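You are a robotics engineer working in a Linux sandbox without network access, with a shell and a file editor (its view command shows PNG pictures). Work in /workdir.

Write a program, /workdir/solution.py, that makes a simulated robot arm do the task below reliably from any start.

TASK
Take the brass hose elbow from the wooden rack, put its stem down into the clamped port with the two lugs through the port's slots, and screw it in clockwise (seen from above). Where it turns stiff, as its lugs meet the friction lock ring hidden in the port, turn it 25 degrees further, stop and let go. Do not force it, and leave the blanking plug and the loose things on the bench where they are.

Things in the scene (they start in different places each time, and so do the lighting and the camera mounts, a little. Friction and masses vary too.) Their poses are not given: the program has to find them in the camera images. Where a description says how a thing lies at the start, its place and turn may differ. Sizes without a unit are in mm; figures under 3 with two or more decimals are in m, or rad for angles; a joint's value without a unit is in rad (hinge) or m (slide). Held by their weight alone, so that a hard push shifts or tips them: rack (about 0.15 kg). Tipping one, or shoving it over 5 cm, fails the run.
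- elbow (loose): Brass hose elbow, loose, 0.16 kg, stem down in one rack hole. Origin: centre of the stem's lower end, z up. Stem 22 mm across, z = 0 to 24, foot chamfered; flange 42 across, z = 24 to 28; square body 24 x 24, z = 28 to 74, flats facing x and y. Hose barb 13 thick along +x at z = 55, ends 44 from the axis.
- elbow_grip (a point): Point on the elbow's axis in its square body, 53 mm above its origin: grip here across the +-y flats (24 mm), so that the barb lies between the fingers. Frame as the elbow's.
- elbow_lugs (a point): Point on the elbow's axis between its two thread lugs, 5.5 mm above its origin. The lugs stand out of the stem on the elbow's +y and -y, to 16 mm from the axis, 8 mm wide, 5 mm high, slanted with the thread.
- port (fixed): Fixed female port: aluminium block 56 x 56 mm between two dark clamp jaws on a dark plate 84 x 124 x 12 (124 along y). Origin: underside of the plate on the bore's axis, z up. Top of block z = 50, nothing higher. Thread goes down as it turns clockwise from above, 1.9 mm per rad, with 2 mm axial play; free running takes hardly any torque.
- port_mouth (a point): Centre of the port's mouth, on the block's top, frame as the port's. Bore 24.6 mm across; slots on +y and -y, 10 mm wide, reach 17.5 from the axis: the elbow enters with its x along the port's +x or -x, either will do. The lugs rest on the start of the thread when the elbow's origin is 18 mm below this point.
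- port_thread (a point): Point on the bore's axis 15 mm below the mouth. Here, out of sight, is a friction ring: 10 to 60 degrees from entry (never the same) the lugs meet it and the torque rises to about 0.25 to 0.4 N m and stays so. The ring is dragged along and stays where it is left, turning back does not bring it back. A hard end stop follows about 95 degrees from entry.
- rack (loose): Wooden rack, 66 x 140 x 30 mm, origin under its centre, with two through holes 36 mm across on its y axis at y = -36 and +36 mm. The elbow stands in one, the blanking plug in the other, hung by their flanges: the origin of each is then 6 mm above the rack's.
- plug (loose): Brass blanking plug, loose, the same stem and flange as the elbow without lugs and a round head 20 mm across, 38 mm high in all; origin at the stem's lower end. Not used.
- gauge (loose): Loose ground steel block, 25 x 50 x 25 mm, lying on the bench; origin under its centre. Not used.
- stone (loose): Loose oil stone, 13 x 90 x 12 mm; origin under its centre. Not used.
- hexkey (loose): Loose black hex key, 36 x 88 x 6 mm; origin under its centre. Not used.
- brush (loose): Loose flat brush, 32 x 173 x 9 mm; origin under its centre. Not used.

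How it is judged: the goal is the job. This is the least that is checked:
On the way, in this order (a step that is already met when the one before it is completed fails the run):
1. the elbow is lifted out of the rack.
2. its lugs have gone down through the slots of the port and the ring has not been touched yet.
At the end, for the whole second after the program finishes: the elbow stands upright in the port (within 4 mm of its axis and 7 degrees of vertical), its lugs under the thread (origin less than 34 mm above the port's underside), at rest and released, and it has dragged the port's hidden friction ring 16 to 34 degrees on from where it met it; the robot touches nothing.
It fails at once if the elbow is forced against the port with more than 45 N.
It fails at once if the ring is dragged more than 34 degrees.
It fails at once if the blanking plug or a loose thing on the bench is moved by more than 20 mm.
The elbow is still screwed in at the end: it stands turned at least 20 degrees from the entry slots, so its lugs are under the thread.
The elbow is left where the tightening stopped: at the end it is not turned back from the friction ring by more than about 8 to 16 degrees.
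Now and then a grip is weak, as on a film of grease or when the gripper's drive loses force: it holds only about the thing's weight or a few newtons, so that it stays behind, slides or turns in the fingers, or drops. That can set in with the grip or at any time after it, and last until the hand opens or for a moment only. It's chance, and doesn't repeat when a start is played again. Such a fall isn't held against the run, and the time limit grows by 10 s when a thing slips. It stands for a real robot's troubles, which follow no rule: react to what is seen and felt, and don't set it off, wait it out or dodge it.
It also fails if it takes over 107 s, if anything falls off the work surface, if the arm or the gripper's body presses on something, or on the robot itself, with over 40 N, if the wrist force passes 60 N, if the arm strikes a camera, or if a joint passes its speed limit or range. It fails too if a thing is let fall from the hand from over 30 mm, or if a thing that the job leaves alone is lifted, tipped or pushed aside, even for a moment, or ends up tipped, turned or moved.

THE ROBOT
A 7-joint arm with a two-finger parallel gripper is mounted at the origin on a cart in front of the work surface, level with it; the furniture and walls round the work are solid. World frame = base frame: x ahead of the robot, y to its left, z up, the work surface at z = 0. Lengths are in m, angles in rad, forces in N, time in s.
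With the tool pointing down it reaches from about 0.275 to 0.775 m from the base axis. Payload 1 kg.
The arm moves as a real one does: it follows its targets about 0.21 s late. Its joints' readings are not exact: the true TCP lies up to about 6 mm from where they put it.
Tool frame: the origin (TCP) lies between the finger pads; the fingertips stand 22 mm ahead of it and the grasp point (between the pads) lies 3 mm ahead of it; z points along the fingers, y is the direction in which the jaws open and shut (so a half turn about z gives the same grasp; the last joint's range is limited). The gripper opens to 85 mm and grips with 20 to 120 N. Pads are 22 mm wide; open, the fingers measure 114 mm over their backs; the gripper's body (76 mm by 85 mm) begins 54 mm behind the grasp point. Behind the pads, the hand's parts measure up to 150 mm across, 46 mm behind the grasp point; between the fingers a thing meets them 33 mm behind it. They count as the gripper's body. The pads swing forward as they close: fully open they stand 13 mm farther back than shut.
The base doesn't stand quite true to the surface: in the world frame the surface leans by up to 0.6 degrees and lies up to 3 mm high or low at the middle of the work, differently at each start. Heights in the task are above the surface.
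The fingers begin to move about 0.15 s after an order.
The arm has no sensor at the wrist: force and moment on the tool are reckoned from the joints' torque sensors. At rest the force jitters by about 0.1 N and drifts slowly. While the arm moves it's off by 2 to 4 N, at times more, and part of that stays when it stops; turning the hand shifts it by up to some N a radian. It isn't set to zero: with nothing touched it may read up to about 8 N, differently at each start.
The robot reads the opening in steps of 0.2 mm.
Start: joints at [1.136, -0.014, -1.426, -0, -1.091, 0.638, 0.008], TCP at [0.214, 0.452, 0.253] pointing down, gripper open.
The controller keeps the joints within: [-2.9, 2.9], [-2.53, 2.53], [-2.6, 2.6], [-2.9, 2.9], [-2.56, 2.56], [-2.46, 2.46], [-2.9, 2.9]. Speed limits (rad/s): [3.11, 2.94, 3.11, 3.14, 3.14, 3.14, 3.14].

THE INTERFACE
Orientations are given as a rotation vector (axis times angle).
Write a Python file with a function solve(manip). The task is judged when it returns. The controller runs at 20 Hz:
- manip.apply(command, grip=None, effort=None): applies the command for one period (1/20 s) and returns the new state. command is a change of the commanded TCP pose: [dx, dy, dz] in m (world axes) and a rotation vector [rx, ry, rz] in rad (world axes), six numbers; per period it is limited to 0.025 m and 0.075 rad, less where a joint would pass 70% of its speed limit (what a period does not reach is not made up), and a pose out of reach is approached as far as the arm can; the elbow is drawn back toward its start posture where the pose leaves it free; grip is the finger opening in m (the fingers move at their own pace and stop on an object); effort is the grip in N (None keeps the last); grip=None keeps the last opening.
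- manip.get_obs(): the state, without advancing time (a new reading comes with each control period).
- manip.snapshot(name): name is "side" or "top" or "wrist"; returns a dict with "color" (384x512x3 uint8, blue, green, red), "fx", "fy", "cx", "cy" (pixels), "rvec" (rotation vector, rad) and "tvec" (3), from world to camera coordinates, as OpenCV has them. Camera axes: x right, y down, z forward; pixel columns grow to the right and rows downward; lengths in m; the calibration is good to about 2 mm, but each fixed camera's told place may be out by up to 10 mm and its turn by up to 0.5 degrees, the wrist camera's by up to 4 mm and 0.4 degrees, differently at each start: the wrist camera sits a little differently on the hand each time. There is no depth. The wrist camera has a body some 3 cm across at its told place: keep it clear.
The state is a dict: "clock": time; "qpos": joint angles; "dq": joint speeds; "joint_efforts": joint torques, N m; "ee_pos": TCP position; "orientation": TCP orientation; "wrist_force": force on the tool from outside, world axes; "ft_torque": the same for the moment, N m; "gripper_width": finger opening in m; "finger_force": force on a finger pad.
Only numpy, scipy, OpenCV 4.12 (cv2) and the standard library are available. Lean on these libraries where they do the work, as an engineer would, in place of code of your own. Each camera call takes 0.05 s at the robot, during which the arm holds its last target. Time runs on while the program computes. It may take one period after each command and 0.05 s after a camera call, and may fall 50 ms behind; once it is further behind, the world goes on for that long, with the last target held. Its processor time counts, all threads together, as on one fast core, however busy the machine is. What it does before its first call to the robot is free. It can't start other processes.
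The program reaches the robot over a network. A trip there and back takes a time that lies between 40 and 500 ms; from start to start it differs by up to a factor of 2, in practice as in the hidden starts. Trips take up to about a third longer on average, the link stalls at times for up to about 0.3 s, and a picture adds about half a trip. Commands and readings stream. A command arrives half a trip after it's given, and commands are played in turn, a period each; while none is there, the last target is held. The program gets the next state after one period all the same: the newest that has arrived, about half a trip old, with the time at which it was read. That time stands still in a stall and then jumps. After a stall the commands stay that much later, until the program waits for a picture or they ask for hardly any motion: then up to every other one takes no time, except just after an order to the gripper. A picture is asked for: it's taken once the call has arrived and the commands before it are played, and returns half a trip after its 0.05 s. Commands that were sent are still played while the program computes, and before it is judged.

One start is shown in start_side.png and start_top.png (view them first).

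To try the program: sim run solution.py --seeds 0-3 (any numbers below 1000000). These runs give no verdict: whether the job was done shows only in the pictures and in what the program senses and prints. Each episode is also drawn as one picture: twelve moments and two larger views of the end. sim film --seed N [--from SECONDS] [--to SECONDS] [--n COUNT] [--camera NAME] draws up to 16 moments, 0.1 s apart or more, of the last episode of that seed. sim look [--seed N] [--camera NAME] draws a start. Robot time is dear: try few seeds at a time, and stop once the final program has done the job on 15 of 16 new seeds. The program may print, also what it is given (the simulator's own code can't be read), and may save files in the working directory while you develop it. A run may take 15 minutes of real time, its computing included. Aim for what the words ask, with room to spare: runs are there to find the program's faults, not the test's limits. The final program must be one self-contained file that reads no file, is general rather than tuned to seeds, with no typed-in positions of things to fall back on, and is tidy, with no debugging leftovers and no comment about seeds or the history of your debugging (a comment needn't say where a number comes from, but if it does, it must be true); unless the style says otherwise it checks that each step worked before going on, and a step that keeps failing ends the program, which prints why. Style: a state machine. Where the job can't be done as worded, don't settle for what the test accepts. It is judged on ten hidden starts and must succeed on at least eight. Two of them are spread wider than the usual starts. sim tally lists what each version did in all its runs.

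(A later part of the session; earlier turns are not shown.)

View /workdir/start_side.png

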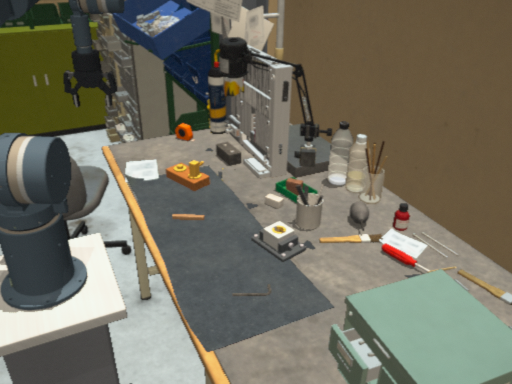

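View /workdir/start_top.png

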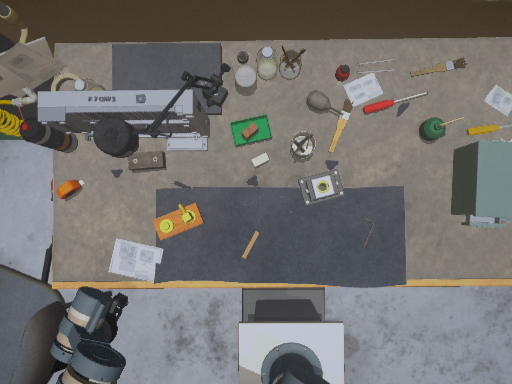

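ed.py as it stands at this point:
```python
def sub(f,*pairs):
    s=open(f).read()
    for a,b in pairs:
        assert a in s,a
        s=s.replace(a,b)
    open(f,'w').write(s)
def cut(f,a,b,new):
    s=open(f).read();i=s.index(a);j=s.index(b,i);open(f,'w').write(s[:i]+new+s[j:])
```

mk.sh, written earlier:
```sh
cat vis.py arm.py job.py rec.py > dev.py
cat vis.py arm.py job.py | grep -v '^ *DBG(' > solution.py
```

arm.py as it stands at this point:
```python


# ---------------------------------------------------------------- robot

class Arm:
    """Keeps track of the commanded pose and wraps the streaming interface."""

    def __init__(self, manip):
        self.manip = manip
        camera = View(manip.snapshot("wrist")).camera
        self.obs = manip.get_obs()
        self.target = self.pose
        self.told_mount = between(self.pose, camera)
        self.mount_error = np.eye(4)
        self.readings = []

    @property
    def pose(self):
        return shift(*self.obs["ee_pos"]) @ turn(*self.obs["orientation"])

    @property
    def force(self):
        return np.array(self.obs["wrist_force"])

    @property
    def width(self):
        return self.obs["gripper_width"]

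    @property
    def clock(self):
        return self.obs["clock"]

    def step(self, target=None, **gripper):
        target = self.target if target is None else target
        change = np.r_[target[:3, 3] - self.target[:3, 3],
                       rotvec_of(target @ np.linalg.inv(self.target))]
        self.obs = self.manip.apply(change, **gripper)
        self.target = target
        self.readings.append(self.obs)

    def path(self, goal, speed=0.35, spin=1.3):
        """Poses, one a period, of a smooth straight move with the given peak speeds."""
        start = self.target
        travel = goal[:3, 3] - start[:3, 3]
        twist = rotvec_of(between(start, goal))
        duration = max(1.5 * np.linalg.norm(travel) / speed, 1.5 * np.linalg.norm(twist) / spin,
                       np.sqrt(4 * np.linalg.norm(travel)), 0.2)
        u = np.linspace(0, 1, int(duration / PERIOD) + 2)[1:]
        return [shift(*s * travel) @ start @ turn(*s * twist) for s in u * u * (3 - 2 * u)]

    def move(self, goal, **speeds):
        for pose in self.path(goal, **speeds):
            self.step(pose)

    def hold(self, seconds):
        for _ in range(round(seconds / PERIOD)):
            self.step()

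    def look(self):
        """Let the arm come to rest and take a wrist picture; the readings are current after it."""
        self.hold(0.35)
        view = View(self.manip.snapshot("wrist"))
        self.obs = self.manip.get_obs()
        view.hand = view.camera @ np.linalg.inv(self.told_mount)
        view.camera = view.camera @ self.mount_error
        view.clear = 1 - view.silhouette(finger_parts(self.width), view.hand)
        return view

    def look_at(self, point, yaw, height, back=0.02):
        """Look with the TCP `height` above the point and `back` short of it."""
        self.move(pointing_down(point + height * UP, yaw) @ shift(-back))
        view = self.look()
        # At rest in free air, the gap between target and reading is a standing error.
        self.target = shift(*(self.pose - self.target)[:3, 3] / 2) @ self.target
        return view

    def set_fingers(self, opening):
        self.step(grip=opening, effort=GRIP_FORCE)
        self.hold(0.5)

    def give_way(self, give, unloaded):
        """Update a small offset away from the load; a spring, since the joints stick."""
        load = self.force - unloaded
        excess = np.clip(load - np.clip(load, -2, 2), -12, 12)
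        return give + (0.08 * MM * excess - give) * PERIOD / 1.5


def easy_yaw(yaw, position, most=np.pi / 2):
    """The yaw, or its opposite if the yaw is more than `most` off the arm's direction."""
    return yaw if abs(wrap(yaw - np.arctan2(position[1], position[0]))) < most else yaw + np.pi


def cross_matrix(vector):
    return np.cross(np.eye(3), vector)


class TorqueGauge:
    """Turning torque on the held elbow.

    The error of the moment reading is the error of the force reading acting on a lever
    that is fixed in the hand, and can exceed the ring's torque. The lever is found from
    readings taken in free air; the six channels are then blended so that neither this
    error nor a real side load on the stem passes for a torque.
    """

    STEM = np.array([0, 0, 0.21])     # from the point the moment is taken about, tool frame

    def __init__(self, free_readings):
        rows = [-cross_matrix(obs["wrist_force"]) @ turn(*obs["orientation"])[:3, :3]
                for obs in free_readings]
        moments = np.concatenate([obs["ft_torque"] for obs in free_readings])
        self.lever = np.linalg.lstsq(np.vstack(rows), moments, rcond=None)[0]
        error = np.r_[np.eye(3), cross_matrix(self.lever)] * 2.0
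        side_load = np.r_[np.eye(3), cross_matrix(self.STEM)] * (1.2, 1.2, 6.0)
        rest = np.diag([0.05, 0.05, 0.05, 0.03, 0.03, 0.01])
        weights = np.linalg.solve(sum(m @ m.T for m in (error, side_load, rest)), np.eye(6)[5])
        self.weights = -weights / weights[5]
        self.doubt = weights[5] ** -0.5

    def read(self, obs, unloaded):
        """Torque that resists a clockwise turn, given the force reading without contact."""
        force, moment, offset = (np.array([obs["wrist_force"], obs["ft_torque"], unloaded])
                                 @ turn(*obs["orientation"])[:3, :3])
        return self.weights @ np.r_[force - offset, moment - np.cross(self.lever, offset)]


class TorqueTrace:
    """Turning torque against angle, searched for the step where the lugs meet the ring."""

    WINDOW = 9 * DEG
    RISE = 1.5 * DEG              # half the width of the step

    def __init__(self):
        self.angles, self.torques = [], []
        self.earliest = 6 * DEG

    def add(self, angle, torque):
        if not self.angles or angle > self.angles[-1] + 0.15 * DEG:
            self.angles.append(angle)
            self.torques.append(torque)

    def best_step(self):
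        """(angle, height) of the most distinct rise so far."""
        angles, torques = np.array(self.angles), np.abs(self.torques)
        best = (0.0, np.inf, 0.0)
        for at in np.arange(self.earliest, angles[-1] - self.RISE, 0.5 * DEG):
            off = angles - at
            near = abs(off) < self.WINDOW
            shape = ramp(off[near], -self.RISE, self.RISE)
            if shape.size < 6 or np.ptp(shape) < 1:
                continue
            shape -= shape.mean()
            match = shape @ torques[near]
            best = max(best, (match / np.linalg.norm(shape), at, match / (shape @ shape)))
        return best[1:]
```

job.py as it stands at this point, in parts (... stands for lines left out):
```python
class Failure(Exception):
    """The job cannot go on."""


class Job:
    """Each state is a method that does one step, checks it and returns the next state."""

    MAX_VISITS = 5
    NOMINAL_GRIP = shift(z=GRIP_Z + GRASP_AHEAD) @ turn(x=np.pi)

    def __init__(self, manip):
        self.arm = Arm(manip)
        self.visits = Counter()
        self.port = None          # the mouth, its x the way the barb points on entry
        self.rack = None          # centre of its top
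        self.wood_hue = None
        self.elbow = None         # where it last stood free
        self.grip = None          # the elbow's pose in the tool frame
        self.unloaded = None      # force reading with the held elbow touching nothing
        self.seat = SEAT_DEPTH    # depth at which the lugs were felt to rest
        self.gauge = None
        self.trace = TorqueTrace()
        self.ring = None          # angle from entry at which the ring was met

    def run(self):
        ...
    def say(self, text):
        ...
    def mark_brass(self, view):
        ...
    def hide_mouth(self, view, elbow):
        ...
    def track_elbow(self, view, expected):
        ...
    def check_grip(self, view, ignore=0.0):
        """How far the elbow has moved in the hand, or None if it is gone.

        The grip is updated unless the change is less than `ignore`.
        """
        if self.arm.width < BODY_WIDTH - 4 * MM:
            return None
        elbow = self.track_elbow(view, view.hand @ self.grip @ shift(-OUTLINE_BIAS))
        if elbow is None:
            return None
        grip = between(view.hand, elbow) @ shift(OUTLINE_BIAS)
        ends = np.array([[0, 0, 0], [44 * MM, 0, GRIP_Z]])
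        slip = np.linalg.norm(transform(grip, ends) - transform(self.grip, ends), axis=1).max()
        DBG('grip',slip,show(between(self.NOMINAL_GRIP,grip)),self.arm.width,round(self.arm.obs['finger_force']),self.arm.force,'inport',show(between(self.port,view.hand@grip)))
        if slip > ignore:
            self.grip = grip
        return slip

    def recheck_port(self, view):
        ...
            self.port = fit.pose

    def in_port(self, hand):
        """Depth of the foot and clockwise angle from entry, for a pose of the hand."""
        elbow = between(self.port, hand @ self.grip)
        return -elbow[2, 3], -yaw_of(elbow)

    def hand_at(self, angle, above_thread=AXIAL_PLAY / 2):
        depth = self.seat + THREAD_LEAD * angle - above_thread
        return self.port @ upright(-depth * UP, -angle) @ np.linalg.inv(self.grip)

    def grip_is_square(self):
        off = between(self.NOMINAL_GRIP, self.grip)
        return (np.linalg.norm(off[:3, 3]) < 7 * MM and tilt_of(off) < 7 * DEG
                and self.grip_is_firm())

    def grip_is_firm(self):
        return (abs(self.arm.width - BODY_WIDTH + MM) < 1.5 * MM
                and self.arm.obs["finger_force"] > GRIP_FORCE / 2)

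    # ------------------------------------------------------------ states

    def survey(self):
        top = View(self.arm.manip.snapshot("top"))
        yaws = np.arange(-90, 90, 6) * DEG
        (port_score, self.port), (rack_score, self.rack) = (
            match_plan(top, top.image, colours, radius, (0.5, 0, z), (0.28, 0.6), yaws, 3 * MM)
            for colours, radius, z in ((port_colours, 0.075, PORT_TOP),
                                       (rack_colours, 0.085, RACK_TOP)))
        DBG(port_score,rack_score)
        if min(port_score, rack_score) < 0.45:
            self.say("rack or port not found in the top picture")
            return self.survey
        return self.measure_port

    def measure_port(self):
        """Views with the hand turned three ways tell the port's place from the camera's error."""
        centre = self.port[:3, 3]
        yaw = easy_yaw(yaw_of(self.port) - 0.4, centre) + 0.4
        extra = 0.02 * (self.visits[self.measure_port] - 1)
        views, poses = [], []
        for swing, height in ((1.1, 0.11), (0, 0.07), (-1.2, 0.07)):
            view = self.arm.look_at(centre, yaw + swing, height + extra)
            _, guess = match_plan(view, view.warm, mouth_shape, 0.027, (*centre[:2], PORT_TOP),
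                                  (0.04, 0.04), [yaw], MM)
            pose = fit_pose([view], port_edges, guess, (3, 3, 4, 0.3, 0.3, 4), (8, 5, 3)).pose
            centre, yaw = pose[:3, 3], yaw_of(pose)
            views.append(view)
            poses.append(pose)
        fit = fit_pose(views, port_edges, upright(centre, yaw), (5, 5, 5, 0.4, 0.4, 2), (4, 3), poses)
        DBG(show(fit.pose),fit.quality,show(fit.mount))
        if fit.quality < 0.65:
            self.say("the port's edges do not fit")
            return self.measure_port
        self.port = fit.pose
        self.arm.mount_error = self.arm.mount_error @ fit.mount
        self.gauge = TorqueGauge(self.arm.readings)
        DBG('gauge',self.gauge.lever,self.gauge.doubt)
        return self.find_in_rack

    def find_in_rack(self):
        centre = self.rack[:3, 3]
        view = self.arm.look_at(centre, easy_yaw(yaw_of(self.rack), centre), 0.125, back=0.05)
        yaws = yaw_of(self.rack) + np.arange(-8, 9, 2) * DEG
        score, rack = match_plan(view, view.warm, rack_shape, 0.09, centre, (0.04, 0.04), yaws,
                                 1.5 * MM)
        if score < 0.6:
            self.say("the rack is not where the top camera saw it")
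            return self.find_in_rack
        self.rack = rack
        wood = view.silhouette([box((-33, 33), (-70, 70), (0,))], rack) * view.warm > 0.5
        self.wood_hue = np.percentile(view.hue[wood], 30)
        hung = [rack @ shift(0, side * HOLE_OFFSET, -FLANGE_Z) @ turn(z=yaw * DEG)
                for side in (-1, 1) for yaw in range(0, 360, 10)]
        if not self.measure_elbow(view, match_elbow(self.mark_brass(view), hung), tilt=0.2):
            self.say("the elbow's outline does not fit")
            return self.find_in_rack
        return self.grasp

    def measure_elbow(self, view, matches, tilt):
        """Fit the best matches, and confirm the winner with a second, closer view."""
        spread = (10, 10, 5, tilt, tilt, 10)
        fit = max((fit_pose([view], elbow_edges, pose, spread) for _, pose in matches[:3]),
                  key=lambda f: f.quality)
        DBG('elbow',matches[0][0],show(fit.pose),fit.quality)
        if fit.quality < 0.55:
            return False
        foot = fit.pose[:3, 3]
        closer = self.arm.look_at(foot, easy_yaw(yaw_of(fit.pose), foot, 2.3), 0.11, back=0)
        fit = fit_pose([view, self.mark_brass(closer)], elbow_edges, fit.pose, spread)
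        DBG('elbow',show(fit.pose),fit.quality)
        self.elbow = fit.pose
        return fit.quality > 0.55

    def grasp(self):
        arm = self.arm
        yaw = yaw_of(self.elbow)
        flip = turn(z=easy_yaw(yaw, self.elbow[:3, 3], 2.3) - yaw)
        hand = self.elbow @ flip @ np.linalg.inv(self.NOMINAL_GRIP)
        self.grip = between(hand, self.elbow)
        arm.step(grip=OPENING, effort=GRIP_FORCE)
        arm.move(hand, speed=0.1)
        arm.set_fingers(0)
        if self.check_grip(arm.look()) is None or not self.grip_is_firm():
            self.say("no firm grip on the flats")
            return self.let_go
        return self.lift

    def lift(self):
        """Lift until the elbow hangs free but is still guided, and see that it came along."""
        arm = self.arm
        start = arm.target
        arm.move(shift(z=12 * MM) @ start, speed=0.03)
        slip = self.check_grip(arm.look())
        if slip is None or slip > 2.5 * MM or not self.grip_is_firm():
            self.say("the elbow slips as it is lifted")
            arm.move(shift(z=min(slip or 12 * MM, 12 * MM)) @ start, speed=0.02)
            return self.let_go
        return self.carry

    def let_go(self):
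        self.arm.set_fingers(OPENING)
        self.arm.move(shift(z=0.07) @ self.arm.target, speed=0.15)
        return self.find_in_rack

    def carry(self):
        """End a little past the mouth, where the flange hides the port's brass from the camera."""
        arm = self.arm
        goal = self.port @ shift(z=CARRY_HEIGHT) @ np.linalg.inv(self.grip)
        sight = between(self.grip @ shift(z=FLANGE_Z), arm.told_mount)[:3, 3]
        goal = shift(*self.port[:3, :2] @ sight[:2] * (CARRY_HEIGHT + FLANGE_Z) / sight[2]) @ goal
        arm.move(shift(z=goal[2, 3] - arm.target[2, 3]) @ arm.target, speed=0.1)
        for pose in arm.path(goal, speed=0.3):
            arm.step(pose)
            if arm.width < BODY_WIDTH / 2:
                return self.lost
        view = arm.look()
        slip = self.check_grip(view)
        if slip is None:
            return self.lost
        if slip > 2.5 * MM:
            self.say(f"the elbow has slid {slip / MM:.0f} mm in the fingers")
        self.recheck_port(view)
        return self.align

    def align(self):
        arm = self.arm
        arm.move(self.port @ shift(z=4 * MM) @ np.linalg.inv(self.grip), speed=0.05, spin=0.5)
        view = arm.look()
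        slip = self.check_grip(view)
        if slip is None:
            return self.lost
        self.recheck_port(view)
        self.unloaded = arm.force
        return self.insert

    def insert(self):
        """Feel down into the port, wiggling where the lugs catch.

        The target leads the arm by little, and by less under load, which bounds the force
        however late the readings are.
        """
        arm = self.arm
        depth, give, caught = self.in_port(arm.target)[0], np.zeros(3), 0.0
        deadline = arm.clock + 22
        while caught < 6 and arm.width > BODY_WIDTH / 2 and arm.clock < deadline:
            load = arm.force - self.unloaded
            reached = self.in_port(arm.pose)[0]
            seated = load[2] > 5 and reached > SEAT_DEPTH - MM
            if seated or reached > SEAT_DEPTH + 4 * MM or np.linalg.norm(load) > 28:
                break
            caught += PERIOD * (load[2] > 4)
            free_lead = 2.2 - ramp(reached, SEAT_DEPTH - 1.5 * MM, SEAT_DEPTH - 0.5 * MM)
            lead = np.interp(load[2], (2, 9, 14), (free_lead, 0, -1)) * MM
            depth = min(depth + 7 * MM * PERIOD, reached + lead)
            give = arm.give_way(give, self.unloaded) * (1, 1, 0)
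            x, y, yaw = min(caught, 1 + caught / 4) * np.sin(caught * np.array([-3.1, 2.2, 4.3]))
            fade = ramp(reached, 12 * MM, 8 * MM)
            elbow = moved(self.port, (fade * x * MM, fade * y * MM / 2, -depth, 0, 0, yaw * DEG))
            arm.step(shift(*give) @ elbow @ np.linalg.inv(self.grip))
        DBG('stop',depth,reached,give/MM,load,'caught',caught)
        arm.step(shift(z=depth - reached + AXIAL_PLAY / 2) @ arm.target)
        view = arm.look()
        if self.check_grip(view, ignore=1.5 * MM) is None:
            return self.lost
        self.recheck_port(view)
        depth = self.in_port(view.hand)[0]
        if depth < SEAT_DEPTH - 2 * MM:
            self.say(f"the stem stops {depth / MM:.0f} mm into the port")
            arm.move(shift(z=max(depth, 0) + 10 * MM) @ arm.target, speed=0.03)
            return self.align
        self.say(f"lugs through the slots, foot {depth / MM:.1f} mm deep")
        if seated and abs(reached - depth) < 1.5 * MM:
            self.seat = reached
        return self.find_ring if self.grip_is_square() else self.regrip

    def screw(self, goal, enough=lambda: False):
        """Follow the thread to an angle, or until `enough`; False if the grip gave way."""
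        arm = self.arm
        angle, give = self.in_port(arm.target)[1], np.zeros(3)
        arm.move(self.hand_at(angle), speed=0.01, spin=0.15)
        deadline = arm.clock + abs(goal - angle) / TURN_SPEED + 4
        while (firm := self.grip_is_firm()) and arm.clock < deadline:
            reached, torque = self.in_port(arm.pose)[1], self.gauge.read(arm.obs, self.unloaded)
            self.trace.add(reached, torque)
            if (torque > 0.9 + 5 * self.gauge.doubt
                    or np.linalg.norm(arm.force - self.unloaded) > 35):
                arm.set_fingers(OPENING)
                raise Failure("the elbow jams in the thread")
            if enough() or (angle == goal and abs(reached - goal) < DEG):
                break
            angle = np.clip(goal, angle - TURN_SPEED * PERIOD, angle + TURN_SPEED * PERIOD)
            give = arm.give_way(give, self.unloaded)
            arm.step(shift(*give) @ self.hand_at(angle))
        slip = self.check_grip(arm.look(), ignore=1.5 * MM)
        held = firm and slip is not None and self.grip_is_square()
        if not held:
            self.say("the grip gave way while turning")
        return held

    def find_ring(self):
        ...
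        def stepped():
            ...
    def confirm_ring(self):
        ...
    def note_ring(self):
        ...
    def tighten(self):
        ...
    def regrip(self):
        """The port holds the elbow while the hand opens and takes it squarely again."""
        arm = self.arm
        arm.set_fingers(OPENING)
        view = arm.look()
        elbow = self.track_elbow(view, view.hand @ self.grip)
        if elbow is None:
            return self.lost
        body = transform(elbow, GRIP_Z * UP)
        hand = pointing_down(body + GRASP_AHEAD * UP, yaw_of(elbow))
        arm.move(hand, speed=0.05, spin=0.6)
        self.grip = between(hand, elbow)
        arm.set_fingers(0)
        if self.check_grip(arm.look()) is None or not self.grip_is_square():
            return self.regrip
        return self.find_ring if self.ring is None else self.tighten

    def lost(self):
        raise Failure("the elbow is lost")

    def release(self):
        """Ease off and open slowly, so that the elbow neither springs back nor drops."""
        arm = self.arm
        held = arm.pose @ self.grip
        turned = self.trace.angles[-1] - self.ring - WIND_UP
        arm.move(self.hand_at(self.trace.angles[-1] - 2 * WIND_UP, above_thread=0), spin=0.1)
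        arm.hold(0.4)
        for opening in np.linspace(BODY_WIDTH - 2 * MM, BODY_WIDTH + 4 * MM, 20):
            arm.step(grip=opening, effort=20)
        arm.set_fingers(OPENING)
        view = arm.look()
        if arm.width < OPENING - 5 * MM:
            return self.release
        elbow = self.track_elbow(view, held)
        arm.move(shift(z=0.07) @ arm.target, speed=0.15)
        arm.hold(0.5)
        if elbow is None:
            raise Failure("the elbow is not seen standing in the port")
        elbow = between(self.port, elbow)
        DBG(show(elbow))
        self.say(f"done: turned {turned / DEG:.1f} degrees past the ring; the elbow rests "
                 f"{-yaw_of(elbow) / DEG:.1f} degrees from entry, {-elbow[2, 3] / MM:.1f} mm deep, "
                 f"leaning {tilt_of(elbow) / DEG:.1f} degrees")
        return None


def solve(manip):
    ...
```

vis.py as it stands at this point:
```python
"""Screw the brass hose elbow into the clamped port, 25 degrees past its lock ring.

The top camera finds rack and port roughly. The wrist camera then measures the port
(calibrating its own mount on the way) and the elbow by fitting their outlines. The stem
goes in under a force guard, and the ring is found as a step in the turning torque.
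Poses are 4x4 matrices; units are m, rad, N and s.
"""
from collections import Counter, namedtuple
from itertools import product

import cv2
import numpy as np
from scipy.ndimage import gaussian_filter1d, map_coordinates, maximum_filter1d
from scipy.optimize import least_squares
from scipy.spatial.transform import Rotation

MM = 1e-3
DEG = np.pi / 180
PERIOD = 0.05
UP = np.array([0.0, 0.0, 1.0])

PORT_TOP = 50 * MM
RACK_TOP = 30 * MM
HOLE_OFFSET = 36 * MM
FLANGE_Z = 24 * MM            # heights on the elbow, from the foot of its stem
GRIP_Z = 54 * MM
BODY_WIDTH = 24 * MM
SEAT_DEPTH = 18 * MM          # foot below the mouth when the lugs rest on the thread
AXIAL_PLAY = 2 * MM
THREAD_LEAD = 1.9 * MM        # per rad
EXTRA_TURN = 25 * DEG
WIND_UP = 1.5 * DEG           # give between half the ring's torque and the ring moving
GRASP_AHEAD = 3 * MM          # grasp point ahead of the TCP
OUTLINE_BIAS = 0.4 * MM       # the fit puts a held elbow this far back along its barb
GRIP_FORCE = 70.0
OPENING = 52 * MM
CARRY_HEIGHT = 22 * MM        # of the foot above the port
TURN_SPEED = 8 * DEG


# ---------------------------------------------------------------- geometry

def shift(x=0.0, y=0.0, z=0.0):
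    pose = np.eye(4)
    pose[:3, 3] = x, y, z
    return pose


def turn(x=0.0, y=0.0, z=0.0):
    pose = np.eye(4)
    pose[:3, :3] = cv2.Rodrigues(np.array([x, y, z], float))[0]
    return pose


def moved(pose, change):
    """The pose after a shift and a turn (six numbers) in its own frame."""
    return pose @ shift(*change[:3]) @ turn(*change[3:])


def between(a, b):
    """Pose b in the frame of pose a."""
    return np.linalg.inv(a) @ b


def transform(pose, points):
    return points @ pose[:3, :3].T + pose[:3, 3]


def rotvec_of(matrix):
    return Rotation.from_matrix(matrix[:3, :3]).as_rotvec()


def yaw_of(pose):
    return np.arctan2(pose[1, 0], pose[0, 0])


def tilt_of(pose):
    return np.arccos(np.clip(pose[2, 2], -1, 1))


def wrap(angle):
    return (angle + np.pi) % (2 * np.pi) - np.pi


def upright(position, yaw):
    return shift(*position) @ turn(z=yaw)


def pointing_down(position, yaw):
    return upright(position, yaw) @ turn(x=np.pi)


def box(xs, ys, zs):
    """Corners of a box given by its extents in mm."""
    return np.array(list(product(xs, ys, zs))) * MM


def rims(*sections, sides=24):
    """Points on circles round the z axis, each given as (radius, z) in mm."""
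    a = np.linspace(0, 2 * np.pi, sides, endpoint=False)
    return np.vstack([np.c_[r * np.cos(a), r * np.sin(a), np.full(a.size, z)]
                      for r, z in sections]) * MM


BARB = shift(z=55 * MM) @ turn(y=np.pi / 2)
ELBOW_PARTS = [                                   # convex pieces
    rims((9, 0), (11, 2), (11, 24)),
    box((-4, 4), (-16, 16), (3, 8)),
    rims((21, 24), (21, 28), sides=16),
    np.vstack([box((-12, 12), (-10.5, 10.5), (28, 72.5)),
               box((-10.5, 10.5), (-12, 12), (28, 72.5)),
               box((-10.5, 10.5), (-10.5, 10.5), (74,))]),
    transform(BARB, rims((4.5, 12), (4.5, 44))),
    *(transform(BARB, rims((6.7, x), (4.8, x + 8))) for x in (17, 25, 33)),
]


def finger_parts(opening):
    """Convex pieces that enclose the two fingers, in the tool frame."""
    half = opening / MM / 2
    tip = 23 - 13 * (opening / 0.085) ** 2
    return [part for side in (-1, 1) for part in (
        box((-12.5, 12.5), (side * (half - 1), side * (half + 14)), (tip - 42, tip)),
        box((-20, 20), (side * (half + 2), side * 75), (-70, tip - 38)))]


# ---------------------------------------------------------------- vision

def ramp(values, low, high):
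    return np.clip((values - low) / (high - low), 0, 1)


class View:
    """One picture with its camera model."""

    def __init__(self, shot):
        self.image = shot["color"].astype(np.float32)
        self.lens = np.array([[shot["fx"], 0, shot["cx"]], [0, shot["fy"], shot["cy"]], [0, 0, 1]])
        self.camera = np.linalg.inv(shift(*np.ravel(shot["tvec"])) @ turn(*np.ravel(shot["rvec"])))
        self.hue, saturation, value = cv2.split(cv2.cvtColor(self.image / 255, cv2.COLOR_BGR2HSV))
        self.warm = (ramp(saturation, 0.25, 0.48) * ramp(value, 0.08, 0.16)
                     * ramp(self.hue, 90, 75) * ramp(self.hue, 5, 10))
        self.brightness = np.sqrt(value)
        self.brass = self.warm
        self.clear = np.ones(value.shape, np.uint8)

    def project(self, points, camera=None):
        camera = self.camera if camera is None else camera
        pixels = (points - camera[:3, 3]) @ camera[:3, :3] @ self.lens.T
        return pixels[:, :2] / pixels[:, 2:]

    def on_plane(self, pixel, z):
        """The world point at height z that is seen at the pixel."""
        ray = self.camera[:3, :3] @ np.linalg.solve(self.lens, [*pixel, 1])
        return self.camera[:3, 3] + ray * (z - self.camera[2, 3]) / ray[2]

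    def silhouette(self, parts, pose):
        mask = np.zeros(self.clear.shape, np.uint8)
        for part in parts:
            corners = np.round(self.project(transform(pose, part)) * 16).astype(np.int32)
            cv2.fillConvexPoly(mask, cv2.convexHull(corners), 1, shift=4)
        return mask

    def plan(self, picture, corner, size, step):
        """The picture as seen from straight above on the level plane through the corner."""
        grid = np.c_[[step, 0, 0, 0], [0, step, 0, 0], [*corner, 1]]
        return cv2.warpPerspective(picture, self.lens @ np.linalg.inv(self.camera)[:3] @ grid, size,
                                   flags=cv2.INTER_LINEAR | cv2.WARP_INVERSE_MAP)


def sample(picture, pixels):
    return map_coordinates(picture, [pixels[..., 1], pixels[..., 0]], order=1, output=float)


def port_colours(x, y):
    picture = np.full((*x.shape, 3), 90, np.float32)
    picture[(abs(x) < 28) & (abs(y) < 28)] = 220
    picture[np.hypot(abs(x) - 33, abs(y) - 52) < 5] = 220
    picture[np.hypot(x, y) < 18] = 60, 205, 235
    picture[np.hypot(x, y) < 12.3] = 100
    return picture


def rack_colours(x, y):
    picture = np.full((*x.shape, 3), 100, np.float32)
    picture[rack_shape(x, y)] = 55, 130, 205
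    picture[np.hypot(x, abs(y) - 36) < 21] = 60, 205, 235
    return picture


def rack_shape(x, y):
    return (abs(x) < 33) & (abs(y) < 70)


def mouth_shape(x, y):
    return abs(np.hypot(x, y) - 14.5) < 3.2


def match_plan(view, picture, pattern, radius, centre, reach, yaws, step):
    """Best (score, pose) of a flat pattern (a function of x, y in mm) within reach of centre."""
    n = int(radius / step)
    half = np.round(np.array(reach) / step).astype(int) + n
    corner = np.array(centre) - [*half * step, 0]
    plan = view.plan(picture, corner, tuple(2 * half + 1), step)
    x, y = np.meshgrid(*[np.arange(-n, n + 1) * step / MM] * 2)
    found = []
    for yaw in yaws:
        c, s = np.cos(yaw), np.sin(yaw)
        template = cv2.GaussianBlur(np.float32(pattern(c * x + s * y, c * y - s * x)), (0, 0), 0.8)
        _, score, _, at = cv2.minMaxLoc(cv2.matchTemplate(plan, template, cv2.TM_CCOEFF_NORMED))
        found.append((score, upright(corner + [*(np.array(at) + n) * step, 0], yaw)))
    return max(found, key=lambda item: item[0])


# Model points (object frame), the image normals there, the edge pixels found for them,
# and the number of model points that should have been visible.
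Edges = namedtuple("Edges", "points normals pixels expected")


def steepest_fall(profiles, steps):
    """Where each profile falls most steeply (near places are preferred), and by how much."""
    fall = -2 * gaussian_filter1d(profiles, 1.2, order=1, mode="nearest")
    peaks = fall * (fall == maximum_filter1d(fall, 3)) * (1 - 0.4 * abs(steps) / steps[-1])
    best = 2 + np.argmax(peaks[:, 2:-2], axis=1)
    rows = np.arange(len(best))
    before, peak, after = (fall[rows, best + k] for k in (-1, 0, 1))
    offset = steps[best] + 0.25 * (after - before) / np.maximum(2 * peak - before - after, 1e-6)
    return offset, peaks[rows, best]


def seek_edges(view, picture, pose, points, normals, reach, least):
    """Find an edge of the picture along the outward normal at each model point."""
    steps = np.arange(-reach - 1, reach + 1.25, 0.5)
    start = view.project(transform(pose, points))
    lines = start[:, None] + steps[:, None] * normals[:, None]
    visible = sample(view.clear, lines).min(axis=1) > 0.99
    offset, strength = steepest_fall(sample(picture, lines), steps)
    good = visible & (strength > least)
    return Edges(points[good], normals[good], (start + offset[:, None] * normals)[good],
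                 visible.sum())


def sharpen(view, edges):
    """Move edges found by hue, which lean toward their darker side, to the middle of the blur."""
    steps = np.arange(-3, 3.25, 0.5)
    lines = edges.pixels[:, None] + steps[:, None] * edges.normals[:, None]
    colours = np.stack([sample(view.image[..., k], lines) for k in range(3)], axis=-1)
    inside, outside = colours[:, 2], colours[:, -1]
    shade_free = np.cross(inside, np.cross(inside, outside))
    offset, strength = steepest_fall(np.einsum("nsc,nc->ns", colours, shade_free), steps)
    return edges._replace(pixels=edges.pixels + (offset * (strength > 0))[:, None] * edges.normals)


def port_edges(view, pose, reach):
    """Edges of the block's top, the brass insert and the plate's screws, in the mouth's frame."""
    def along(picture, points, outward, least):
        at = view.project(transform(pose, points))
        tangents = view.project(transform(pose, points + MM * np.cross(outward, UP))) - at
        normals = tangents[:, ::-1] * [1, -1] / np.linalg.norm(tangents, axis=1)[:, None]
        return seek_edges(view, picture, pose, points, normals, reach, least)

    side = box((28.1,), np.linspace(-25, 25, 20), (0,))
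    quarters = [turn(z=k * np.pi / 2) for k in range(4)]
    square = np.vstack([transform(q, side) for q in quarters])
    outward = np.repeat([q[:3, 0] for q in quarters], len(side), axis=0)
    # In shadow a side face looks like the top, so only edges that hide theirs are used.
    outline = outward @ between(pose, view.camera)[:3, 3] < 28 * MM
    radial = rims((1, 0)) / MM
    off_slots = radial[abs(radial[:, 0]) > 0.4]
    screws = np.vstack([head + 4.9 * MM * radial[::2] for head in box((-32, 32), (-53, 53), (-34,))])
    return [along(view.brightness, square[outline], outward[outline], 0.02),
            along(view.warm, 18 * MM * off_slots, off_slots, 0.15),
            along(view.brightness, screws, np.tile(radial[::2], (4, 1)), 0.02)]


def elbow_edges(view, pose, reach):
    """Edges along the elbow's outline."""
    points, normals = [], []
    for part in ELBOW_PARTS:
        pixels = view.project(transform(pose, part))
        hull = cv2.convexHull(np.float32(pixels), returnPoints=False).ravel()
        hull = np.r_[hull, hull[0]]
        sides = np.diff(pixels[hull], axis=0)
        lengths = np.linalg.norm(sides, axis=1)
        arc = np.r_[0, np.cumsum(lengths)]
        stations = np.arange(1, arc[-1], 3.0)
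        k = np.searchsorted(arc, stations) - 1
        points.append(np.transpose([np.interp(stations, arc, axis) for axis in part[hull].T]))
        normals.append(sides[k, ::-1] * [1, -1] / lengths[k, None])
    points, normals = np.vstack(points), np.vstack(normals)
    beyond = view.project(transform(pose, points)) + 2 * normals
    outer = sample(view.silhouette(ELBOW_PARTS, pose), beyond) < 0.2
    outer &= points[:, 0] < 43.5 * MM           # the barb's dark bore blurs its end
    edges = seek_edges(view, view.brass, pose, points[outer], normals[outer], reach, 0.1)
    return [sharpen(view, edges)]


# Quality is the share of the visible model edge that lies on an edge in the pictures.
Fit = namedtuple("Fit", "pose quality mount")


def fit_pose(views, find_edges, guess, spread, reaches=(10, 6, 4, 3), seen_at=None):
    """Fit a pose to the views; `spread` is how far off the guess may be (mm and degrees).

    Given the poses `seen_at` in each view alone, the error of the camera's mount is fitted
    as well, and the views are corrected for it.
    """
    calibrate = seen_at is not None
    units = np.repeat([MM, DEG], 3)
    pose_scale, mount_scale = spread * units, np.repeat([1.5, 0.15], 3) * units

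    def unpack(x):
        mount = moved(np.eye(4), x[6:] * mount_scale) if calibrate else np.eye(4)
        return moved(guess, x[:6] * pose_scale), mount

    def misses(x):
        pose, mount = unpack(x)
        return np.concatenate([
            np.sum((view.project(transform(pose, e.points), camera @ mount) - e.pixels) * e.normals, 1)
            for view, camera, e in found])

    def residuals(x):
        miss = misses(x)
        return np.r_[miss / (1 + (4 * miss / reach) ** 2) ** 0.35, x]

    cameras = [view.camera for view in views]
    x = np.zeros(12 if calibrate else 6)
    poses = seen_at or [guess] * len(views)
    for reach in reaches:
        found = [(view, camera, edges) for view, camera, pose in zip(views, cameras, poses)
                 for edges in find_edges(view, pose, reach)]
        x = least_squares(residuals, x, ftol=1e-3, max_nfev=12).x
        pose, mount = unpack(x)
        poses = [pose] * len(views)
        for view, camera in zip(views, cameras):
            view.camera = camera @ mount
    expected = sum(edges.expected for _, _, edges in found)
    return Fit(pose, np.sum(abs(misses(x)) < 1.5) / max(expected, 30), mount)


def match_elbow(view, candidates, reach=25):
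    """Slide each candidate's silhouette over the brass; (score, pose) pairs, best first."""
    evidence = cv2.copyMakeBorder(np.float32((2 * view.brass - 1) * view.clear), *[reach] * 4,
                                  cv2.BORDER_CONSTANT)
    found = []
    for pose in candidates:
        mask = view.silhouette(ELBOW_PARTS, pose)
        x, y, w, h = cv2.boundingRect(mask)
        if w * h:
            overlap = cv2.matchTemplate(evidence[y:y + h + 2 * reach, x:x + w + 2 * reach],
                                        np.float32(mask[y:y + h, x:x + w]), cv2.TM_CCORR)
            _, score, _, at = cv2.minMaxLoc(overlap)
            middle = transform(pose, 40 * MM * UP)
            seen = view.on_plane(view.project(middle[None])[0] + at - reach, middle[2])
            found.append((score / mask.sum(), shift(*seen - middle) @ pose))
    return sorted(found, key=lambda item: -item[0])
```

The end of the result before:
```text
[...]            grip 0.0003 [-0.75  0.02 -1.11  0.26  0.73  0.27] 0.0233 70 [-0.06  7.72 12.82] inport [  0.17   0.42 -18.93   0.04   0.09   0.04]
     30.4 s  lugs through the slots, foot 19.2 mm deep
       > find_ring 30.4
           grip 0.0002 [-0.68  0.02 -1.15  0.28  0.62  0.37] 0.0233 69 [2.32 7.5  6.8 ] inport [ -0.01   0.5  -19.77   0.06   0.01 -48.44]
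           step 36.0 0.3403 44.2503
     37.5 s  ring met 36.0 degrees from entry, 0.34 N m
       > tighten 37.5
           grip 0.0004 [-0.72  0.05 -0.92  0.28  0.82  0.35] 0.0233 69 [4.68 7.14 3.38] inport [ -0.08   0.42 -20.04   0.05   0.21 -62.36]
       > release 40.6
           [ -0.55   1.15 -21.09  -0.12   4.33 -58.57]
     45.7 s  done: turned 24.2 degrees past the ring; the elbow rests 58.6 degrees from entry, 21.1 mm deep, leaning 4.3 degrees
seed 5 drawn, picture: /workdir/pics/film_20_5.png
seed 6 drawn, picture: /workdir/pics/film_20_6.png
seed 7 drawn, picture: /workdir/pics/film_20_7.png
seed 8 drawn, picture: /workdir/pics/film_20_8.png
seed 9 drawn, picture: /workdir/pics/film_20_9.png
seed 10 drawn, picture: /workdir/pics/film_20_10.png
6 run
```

```bash
cd /workdir; python3 - <<'E'
from ed import *
cut('arm.py','        start = self.target\n','    def move','''        def heading(pose):                  # unwrapped within the last joint's range
            outward = np.arctan2(pose[1, 3], pose[0, 3])
            return outward + wrap(yaw_of(pose) - outward)

        start = self.target
        travel = goal[:3, 3] - start[:3, 3]
        swing = start[2, :3] * (heading(goal) - heading(start))
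        tilt = rotvec_of(between(start @ turn(*swing), goal))
        distance, angle = np.linalg.norm(travel), np.linalg.norm(swing + tilt)
        duration = max(1.5 * distance / speed, 1.5 * angle / spin, np.sqrt(4 * distance), 0.2)
        u = np.linspace(0, 1, int(duration / PERIOD) + 2)[1:]
        return [shift(*s * travel) @ start @ turn(*s * swing) @ turn(*s * tilt)
                for s in u * u * (3 - 2 * u)]

''')
sub('arm.py',("back=0.02","back=0.035"))
sub('job.py',("((1.1, 0.11), (0, 0.07), (-1.2, 0.07))","((1.1, 0.12), (0, 0.08), (-1.2, 0.10))"),
("            return self.survey\n        return self.measure_port","            return self.survey\n        self.arm.step(grip=OPENING, effort=GRIP_FORCE)\n        return self.measure_port"),
("        self.gauge = None\n","        self.slipped = False      # whether the present grip has been seen to slip\n        self.gauge = None\n"),
("        if slip > ignore:\n","        if slip > 2.5 * MM:\n            self.slipped = True\n        if slip > ignore:\n"),
("MAX_VISITS = 5","MAX_VISITS = 6"))
cut('job.py','    def grip_is_square','    # ------------------------------------------------------------ states','''    def grip_is_sound(self):
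        return (abs(self.arm.width - BODY_WIDTH + MM) < 1.5 * MM and not self.slipped
                and self.arm.obs["finger_force"] > GRIP_FORCE / 2)

    def take(self, elbow):
        """Close the open hand on the flats, the barb toward the camera if the wrist allows."""
        yaw = yaw_of(elbow)
        flip = turn(z=easy_yaw(yaw, elbow[:3, 3], WRIST_REACH) - yaw)
        hand = elbow @ flip @ np.linalg.inv(self.NOMINAL_GRIP)
        self.grip = between(hand, elbow)
        self.arm.move(hand, speed=0.1, spin=0.6)
        self.arm.set_fingers(0)
        seen = self.check_grip(self.arm.look()) is not None
        self.slipped = False
        return seen and self.grip_is_sound()

''')
cut('job.py','    def grasp','    def carry','''    def grasp(self):
        if not self.take(self.elbow):
            self.say("no firm grip on the flats")
            return self.search
        return self.resume_turning() if self.is_seated(self.elbow) else self.lift

    def lift(self):
        """Lift until the elbow hangs free but is still guided, and see that it came along."""
        arm = self.arm
        start = arm.target
        arm.move(shift(z=12 * MM) @ start, speed=0.03)
        slip = self.check_grip(arm.look())
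        if slip is None or not self.grip_is_sound():
            self.say("the grip weakens as the elbow is lifted")
            if slip is not None and slip < 12 * MM:
                arm.move(shift(z=slip) @ start, speed=0.02)
            return self.search
        return self.carry

    def search(self):
        """Let go and find the elbow again, in the port if the hand is there, else in the rack."""
        arm = self.arm
        arm.set_fingers(OPENING)
        arm.move(shift(z=max(0.15 - arm.target[2, 3], 0)) @ arm.target, speed=0.15)
        if np.linalg.norm(between(self.port, arm.target)[:2, 3]) < 0.06:
            view = self.mark_brass(arm.look_at(self.port[:3, 3], yaw_of(arm.target), 0.12))
            standing = [self.port @ upright(-depth * MM * UP, yaw * DEG)
                        for depth in (5, 19) for yaw in range(0, 360, 10)]
            if self.measure_elbow(view, match_elbow(view, standing), tilt=5):
                return self.grasp
        return self.find_in_rack

''')
cut('job.py','        body = transform(elbow','    def release','''        if not self.take(elbow):
            self.say("no firm grip on the flats")
            return self.regrip
        return self.resume_turning()

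''')
sub('job.py',("self.lost","self.search"),("self.grip_is_square()","self.grip_is_sound()"),("foot, 2.3)","foot, WRIST_REACH)"),
("while (firm := self.grip_is_firm())","while (sound := self.grip_is_sound())"),("held = firm and","held = sound and"),
('''        goal = self.port @ shift(z=CARRY_HEIGHT)''','''        yaw = yaw_of(self.port @ np.linalg.inv(self.grip)) - MID_TURN
        self.port = self.port @ turn(z=easy_yaw(yaw, self.port[:3, 3]) - yaw)
        goal = self.port @ shift(z=CARRY_HEIGHT)'''),
("easy_yaw(yaw_of(self.port) - 0.4, centre) + 0.4","easy_yaw(yaw_of(self.port), centre)"),
('''            if arm.width < BODY_WIDTH / 2:
                return self.search
''','''            if arm.width < BODY_WIDTH / 2:
                break
'''),
('''        if slip is None:
            return self.search
        if slip > 2.5 * MM:''','''        if slip is None:
            self.say("the elbow has fallen from the hand")
            return self.search
        if self.slipped:'''),
('''        slip = self.check_grip(view)
        if slip is None:
            return self.search
        self.recheck_port(view)
        self.unloaded = arm.force''','''        if self.check_grip(view) is None:
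            return self.search
        self.recheck_port(view)
        self.unloaded = arm.force'''),
("        if depth < SEAT_DEPTH - 2 * MM:","        if not self.is_seated(view.hand @ self.grip):"),
("if seated and abs(reached - depth) < 1.5 * MM:","if seated and not self.slipped:"),
("    def hand_at(self",'''    def is_seated(self, elbow):
        foot = between(self.port, elbow)[:3, 3]
        return np.linalg.norm(foot[:2]) < 6 * MM and -foot[2] > SEAT_DEPTH - 2 * MM

    def resume_turning(self):
        return self.find_ring if self.ring is None else self.tighten

    def hand_at(self'''),
('''            self.say("the elbow's outline does not fit")''','''            self.say("the elbow is not seen standing in the rack")'''),
("self.seat = SEAT_DEPTH    # depth at which the lugs were felt to rest","self.seat = SEAT_DEPTH + MM     # depth read with the lugs pressed on the thread"),
('''        turned = self.trace.angles[-1] - self.ring - WIND_UP
        arm.move(self.hand_at(self.trace.angles[-1] - 2''','''        angle = self.in_port(arm.pose)[1]
        turned = angle - self.ring - WIND_UP
        arm.move(self.hand_at(angle - 2'''),
('''        if arm.width < OPENING - 5 * MM:
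            return self.release
''','''        if arm.width < OPENING - 10 * MM:
            raise Failure("the fingers do not open")
'''),
("0.125, back=0.05)","0.12 + 0.005 * self.visits[self.find_in_rack], back=0.05)"))
sub('vis.py',("TURN_SPEED = 8 * DEG\n","TURN_SPEED = 8 * DEG\nMID_TURN = 30 * DEG           # the wrist is kept near the middle of its range at this angle\nWRIST_REACH = 2.75            # how far the hand may be turned from the arm's direction\n"))
E
cat > inj.py <<'E'

_ap=_Rec.apply
# key: start's force signature -> list of (state, steps into it, opening, periods)
_PLAN={2216:[('carry',45,.0262,1),('tighten',14,.027,999)],98:[('insert',6,.026,999),('find_ring',60,.026,999)],177:[('align',16,.03,8)],1689:[('lift',3,.026,999),('insert',70,.025,999)]}
def _inj(s,c,grip=None,effort=None):
    if not hasattr(s,'plan'): s.plan=list(_PLAN.get(s.key,[])); s.n=Counter(); s.left=0
    s.n[s.tag]+=1
    if grip is not None: s.left=0
    if s.plan and s.plan[0][0]==s.tag and s.n[s.tag]>=s.plan[0][1]:
        _,_,grip,s.left=s.plan.pop(0); print('   ** injected',s.tag,grip)
    elif s.left:
        s.left-=1
        if not s.left: grip=0
    return _ap(s,c,grip,effort)
_Rec.apply=_inj
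_i=_Rec.__init__
def _i2(s,m): _i(s,m); s.key=int(abs(m.get_obs()['wrist_force'][0])*1000)
_Rec.__init__=_i2
E
sh mk.sh; cat dev.py inj.py > faults.py; sim run faults.py --seeds 0-3 | grep -v -e '^ *port \['  | cut -c1-170
```

```text
seed 0: ran (58.97 s, 1.39 s of it while the program computed)
  peaks (forces smoothed over 0.04 s; joint_speed as a share of its limit): {'wrist_N': 14.4, 'joint_speed': 0.4}
  printed:
    d/r_220169_2216.pkl
       > survey 0.3
           0.8859 0.9132
       > measure_port 1.5
           [ 521.41 -134.09   51.48    0.61    0.61  -21.89] 0.9824 [-1.17 -1.14 -0.29  0.07  0.16  0.04]
           gauge [ 0.01 -0.04  0.16] 0.0281
       > find_in_rack 9.5
           elbow 0.8874 [478.66 223.04   8.12   0.     0.14 -22.95] 0.9907
           elbow [478.53 223.11   8.39   0.12   0.39 -22.98] 0.9868
       > grasp 14.2
           grip 0.0011 [ 0.49 -0.36  0.08  0.05  0.55  0.04] 0.0233 70 [ 2.66 -1.7   6.09] inport [-171.81  315.25  -47.52   -0.39    0.2    -1.05]
       > lift 16.3
           grip 0.0002 [ 0.5  -0.27  0.2   0.2   0.68  0.19] 0.0233 69 [ 3.6  -2.19 -8.72] inport [-172.25  315.11  -37.16   -0.28    0.37   -0.89]
       > carry 17.7
       ** injected carry 0.0262
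           grip 0.0193 [ -0.49  -0.43 -18.62   0.04   1.21   0.27] 0.0224 72 [ 4.26 -0.5  -6.38] inport [17.22  4.24  2.95 -0.16  0.49  0.12]
     21.2 s  the elbow has slid 19 mm in the fingers
       > align 21.2
           grip 0.0004 [ -0.45  -0.4  -19.01   0.13   0.93   0.33] 0.0224 72 [ 5.36 -0.39 -7.14] inport [ 0.53  0.38  3.57  0.08 -0.36  0.06]
       > insert 22.9
           stop 0.0201 0.0194 [0. 0. 0.] [-1.66 -0.06  6.12] caught 0.05
           grip 0.0004 [ -0.66  -0.34 -18.71   0.21   1.25   0.36] 0.0224 73 [ 3.1  -0.46  2.47] inport [  0.12   0.18 -19.15   0.05   0.2    0.03]
     30.9 s  lugs through the slots, foot 19.4 mm deep
       > regrip 30.9
           grip 0.0024 [ 1.35 -0.2   1.75  0.29  0.67  0.09] 0.0233 71 [2.21 0.62 0.57] inport [ -1.93   0.65 -17.9    1.03  11.04  -8.58]
       > find_ring 34.6
           grip 0.0001 [ 1.39 -0.19  1.72  0.31  0.66  0.18] 0.0233 70 [ 3.88 -2.7  -1.48] inport [  0.02   0.27 -19.87   0.04  -0.08 -53.18]
           step 41.0 0.3467 49.047
     42.9 s  ring met 41.0 degrees from entry, 0.35 N m
       > tighten 42.9
       ** injected tighten 0.027
           grip 0.0091 [ 0.32 -0.17  1.33  0.34  5.99  8.28] 0.0269 0 [ 2.03 -3.8  -5.48] inport [ -0.67   0.75 -20.49  -0.09   5.27 -52.31]
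     44.9 s  the grip gave way while turning
       > regrip 44.9
           grip 0.0019 [ 0.67 -0.33  1.4   0.18  1.09 -0.06] 0.0233 69 [ 3.81 -0.64 -4.31] inport [ -0.54   0.79 -19.85   0.27   5.76 -52.14]
       > tighten 48.3
           grip 0.0002 [ 0.63 -0.39  1.32  0.14  1.11  0.12] 0.0233 70 [-1.27 -3.34 -4.33] inport [ -0.3    0.19 -19.83  -0.06  -0.05 -67.31]
       > release 52.6
           [  0.31   0.96 -21.54  -0.03   2.25 -63.43]
     57.4 s  done: turned 25.0 degrees past the ring; the elbow rests 63.4 degrees from entry, 21.5 mm deep, leaning 2.2 degrees
seed 1: ran (62.91 s, 1.09 s of it while the program computed)
  peaks (forces smoothed over 0.04 s; joint_speed as a share of its limit): {'wrist_N': 14.13, 'joint_speed': 0.38}
  printed:
    d/r_220169_0098.pkl
       > survey 0.4
           0.837 0.9023
       > measure_port 1.6
           [ 531.32 -131.9    49.67    0.46    0.66   20.84] 0.988 [ 2.38 -0.48 -0.12  0.13  0.14  0.01]
           gauge [0.08 0.03 0.02] 0.0173
       > find_in_rack 9.9
           elbow 0.8198 [484.09 337.13   5.03  -0.05   0.12   6.16] 0.9915
           elbow [484.02 336.92   4.31  -0.01   0.51   6.49] 0.9957
       > grasp 14.2
           grip 0.0009 [-0.18  0.07  0.   -0.09  0.86 -0.03] 0.0233 70 [-4.72 -4.5   7.78] inport [123.62 454.85 -47.01  -0.35   0.48 -14.38]
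       > lift 16.6
           grip 0.0002 [-0.06 -0.   -0.17 -0.14  0.65  0.02] 0.0233 69 [-2.32 -3.55 -2.79] inport [123.08 454.71 -36.99  -0.44   0.33 -14.33]
       > carry 18.2
           grip 0.0003 [-0.33 -0.08 -0.32 -0.21  0.8   0.07] 0.0233 69 [-1.51 -3.68 -3.2 ] inport [18.85  4.03 21.52 -0.07  0.1   0.06]
       > align 22.4
           grip 0.0005 [-0.23 -0.06 -0.8  -0.17  0.39  0.07] 0.0233 69 [-0.84 -3.76 -3.26] inport [ 0.67 -0.    3.47  0.02 -0.51  0.  ]
       > insert 24.2
       ** injected insert 0.026
           stop 0.0183 0.0177 [0. 0. 0.] [ 0.32 -1.89  5.03] caught 1.2
           grip 0.0117 [-2.28  0.24 -1.31 -0.16  9.98 -5.82] 0.0259 1 [-1.79 -4.13 -0.42] inport [ -2.07   0.53 -19.13   0.07   9.56  -6.93]
     32.4 s  lugs through the slots, foot 19.1 mm deep
       > regrip 32.4
           grip 0.0008 [ 0.42  0.03  0.56 -0.09  0.39  0.03] 0.0233 70 [-1.84 -4.13  4.91] inport [ -2.42   0.69 -18.33   0.58  10.92  -8.17]
       > find_ring 36.2
       ** injected find_ring 0.026
           grip 0.0115 [-1.8   0.39 -0.1   0.28 10.33 -3.46] 0.0259 0 [-2.74 -2.78 -1.2 ] inport [ -1.95   1.18 -19.63   0.44   9.87 -24.34]
     40.7 s  the grip gave way while turning
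       > regrip 40.7
           grip 0.0007 [-0.1   0.05  0.7  -0.09  0.62 -0.05] 0.0233 70 [-1.81 -3.73  2.82] inport [ -1.93   1.22 -18.89   0.52  10.36 -24.3 ]
       > find_ring 44.3
           grip 0.0002 [-0.12  0.11  0.79  0.02  0.64  0.21] 0.0233 70 [-3.07  0.16  1.65] inport [ -0.02   0.21 -20.95   0.1   -0.06 -71.09]
           step 58.5 0.3549 66.7313
     53.0 s  ring met 58.5 degrees from entry, 0.35 N m
       > tighten 53.0
           grip 0.0002 [-0.12  0.05  0.65  0.01  0.56  0.23] 0.0233 70 [-4.14  2.43 -0.14] inport [  0.1    0.16 -21.06   0.1   -0.15 -84.72]
       > release 56.3
           [  0.6    0.98 -22.12  -0.08   3.24 -81.02]
     61.1 s  done: turned 25.0 degrees past the ring; the elbow rests 81.0 degrees from entry, 22.1 mm deep, leaning 3.2 degrees
seed 2: ran (71.43 s, 2.61 s of it while the program computed)
  peaks (forces smoothed over 0.04 s; joint_speed as a share of its limit): {'wrist_N': 9.58, 'joint_speed': 0.4}
  printed:
    d/r_220169_0177.pkl
       > survey 0.4
           0.8839 0.6961
       > measure_port 1.6
           [ 487.84 -203.8    46.24    0.62    0.5   -18.74] 0.995 [-0.62 -1.68 -0.48  0.08 -0.06 -0.01]
           gauge [-0.01  0.08 -0.04] 0.014
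       > find_in_rack 10.1
           elbow 0.7821 [549.5  143.33   2.37  -0.07   0.15 -71.12] 0.9672
           elbow [550.21 143.57   4.28  -0.13   0.25 -70.89] 0.9167
       > grasp 14.3
           grip 0.0013 [-0.22  0.19 -0.84 -0.13  0.54 -0.11] 0.0233 70 [-4.04 -0.57  5.2 ] inport [-51.72 348.7  -46.38  -0.18  -0.11 -52.27]
       > lift 16.6
           grip 0.0001 [-0.29  0.13 -0.87 -0.23  0.63 -0.2 ] 0.0233 69 [-1.7  -0.95 -6.43] inport [-52.49 348.43 -37.35  -0.38  -0.01 -52.35]
       > carry 18.1
           grip 0.0009 [-0.86  0.12 -1.4  -0.31  1.02 -0.24] 0.0233 69 [-0.97 -2.03 -6.32] inport [17.48  3.69 24.5  -0.19  0.15 -0.64]
       > align 21.6
       ** injected align 0.03
           grip 0.0328 [ -3.85   0.96 -25.83  -0.69   7.83 -16.41] 0.03 0 [-1.44 -1.42 -3.46] inport [ -1.76   0.72 -20.09  -0.08   6.79 -16.1 ]
       > insert 23.4
           stop 0.0221 0.0207 [0. 0. 0.] [ 1.45 -0.85 11.78] caught 0.0
           grip 0.0033 [ -0.62   1.52 -25.22  -0.41   6.87 -16.61] 0.0241 64 [ 2.75 -7.24 -1.82] inport [ -2.6    0.29 -19.66   0.41   3.94 -12.3 ]
     25.0 s  lugs through the slots, foot 19.6 mm deep
       > regrip 25.0
     29.7 s  no firm grip on the flats
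       > regrip 29.7
           grip 0.0079 [ 6.84  0.27  1.91 -0.15 -8.33  0.36] 0.0241 10 [-3.22 -2.18 -5.03] inport [ -0.86  -0.16 -18.08  -2.02   6.11 -27.14]
     33.1 s  no firm grip on the flats
       > regrip 33.1
     36.4 s  no firm grip on the flats
       > regrip 36.4
     39.9 s  no firm grip on the flats
       > regrip 39.9
       > search 41.6
           elbow 0.6763 [ 486.43 -203.1    25.07    0.1     5.39  -42.8 ] 0.9915
           elbow [ 486.63 -203.16   25.9     0.02    5.15  -43.  ] 0.9958
       > grasp 45.9
     48.3 s  no firm grip on the flats
       > search 48.3
           elbow 0.6753 [ 486.42 -203.06   25.16    0.11    5.46  -42.77] 0.9916
           elbow [ 486.6  -203.15   25.8     0.01    5.16  -42.92] 0.9958
       > grasp 52.5
           grip 0.0059 [ 5.5   0.32  1.7  -0.07 -5.76  0.09] 0.0235 44 [-1.56 -1.73 -0.35] inport [ -0.72  -0.35 -19.08  -1.41   3.58 -36.25]
       > find_ring 54.7
           grip 0.004 [ 9.38  0.54  2.81  0.1  -9.71  0.29] 0.0235 44 [ 6.17 -1.57 -1.97] inport [ -0.41   0.54 -19.5   -1.     1.   -85.89]
     66.4 s  the grip gave way while turning
       > regrip 66.4
     69.7 s  no firm grip on the flats
       > regrip 69.7
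     69.7 s  giving up: step 'regrip' keeps failing
seed 3: ran (65.89 s, 1.11 s of it while the program computed)
  peaks (forces smoothed over 0.04 s; joint_speed as a share of its limit): {'wrist_N': 12.4, 'joint_speed': 0.4}
  printed:
    d/r_220169_1689.pkl
       > survey 0.5
           0.9142 0.9052
       > measure_port 1.8
           [502.6   11.2   47.46   0.34   0.12   3.93] 0.9904 [-0.42  0.86  0.29  0.    0.14  0.06]
           gauge [0.04 0.01 0.06] 0.0132
       > find_in_rack 10.0
           elbow 0.8612 [531.98 237.89   1.98   0.13   0.02 -34.12] 0.9643
           elbow [532.1  237.89   2.2    0.24   0.14 -34.14] 0.9827
       > grasp 13.6
           grip 0.0017 [ 0.94 -0.01  1.38 -0.01  0.32  0.02] 0.0233 70 [-0.35 -2.18 10.72] inport [ 46.34 223.54 -44.75   0.09   0.04 -38.05]
       > lift 16.0
       ** injected lift 0.026
           grip 0.0106 [ 0.48 -0.87 -8.9   0.03  0.65  0.02] 0.0259 0 [ 1.96 -0.24  0.35] inport [ 44.87 222.99 -44.45   0.07   0.42 -38.04]
     17.6 s  the grip weakens as the elbow is lifted
       > search 17.9
       > find_in_rack 19.3
           elbow 0.8672 [531.1  237.02   3.51   0.16   0.05 -34.11] 0.9204
           elbow [531.18 237.29   2.65   0.2    0.17 -34.13] 0.9563
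       > grasp 22.4
           grip 0.001 [ 0.52 -0.01  0.83  0.    0.27  0.07] 0.0233 70 [-0.82 -1.62 10.43] inport [ 45.22 222.9  -44.85   0.06   0.01 -37.99]
       > lift 24.9
           grip 0.0001 [ 0.44  0.05  0.74 -0.01  0.29 -0.05] 0.0233 69 [ 1.4  -0.67 -1.89] inport [ 44.51 223.12 -34.73   0.01   0.1  -38.11]
       > carry 26.6
           grip 0.0004 [ 0.09  0.07  0.74  0.01  0.62 -0.01] 0.0233 69 [ 2.86 -0.22 -1.07] inport [20.47  3.54 23.35 -0.02  0.18 -0.21]
       > align 29.6
           grip 0.0003 [0.13 0.06 0.45 0.06 0.38 0.05] 0.0233 69 [ 2.36 -0.47 -1.36] inport [ 0.4  -0.09  3.44  0.05 -0.32  0.06]
       > insert 31.6
       ** injected insert 0.025
           stop 0.0228 0.022 [0. 0. 0.] [-0.52 -1.42  3.97] caught 0.2
           grip 0.0136 [ -0.67  -1.14 -13.04   0.08  -2.44  -3.14] 0.0251 1 [ 1.63 -2.39  2.53] inport [ -0.5   -1.26 -36.     0.04  -2.91  -3.05]
     41.0 s  lugs through the slots, foot 36.0 mm deep
       > regrip 41.0
           grip 0.0011 [ 0.18  0.13  1.07  0.04  0.71 -0.16] 0.0233 70 [ 1.24 -0.18  5.73] inport [ -2.13   0.48 -17.99   0.73  10.91  -7.25]
       > find_ring 44.9
           grip 0.0002 [ 0.02  0.07  1.11 -0.03  0.88 -0.08] 0.0233 70 [-0.57  3.23  2.89] inport [ -0.     0.04 -20.66  -0.06   0.11 -68.25]
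           step 55.0 0.3567 63.0383
     55.6 s  ring met 55.0 degrees from entry, 0.36 N m
       > tighten 55.6
           grip 0.0002 [ 0.01  0.07  1.13 -0.02  0.91 -0.02] 0.0233 70 [0.17 3.33 0.78] inport [  0.04   0.1  -21.02  -0.06   0.12 -81.36]
       > release 59.1
           [  0.78   0.92 -21.79   0.12   2.27 -77.44]
     64.2 s  done: turned 25.0 degrees past the ring; the elbow rests 77.4 degrees from entry, 21.8 mm deep, leaning 2.3 degrees
seed 0 drawn, picture: /workdir/pics/film_24_0.png
seed 1 drawn, picture: /workdir/pics/film_24_1.png
seed 2 drawn, picture: /workdir/pics/film_24_2.png
seed 3 drawn, picture: /workdir/pics/film_24_3.png
4 run
```

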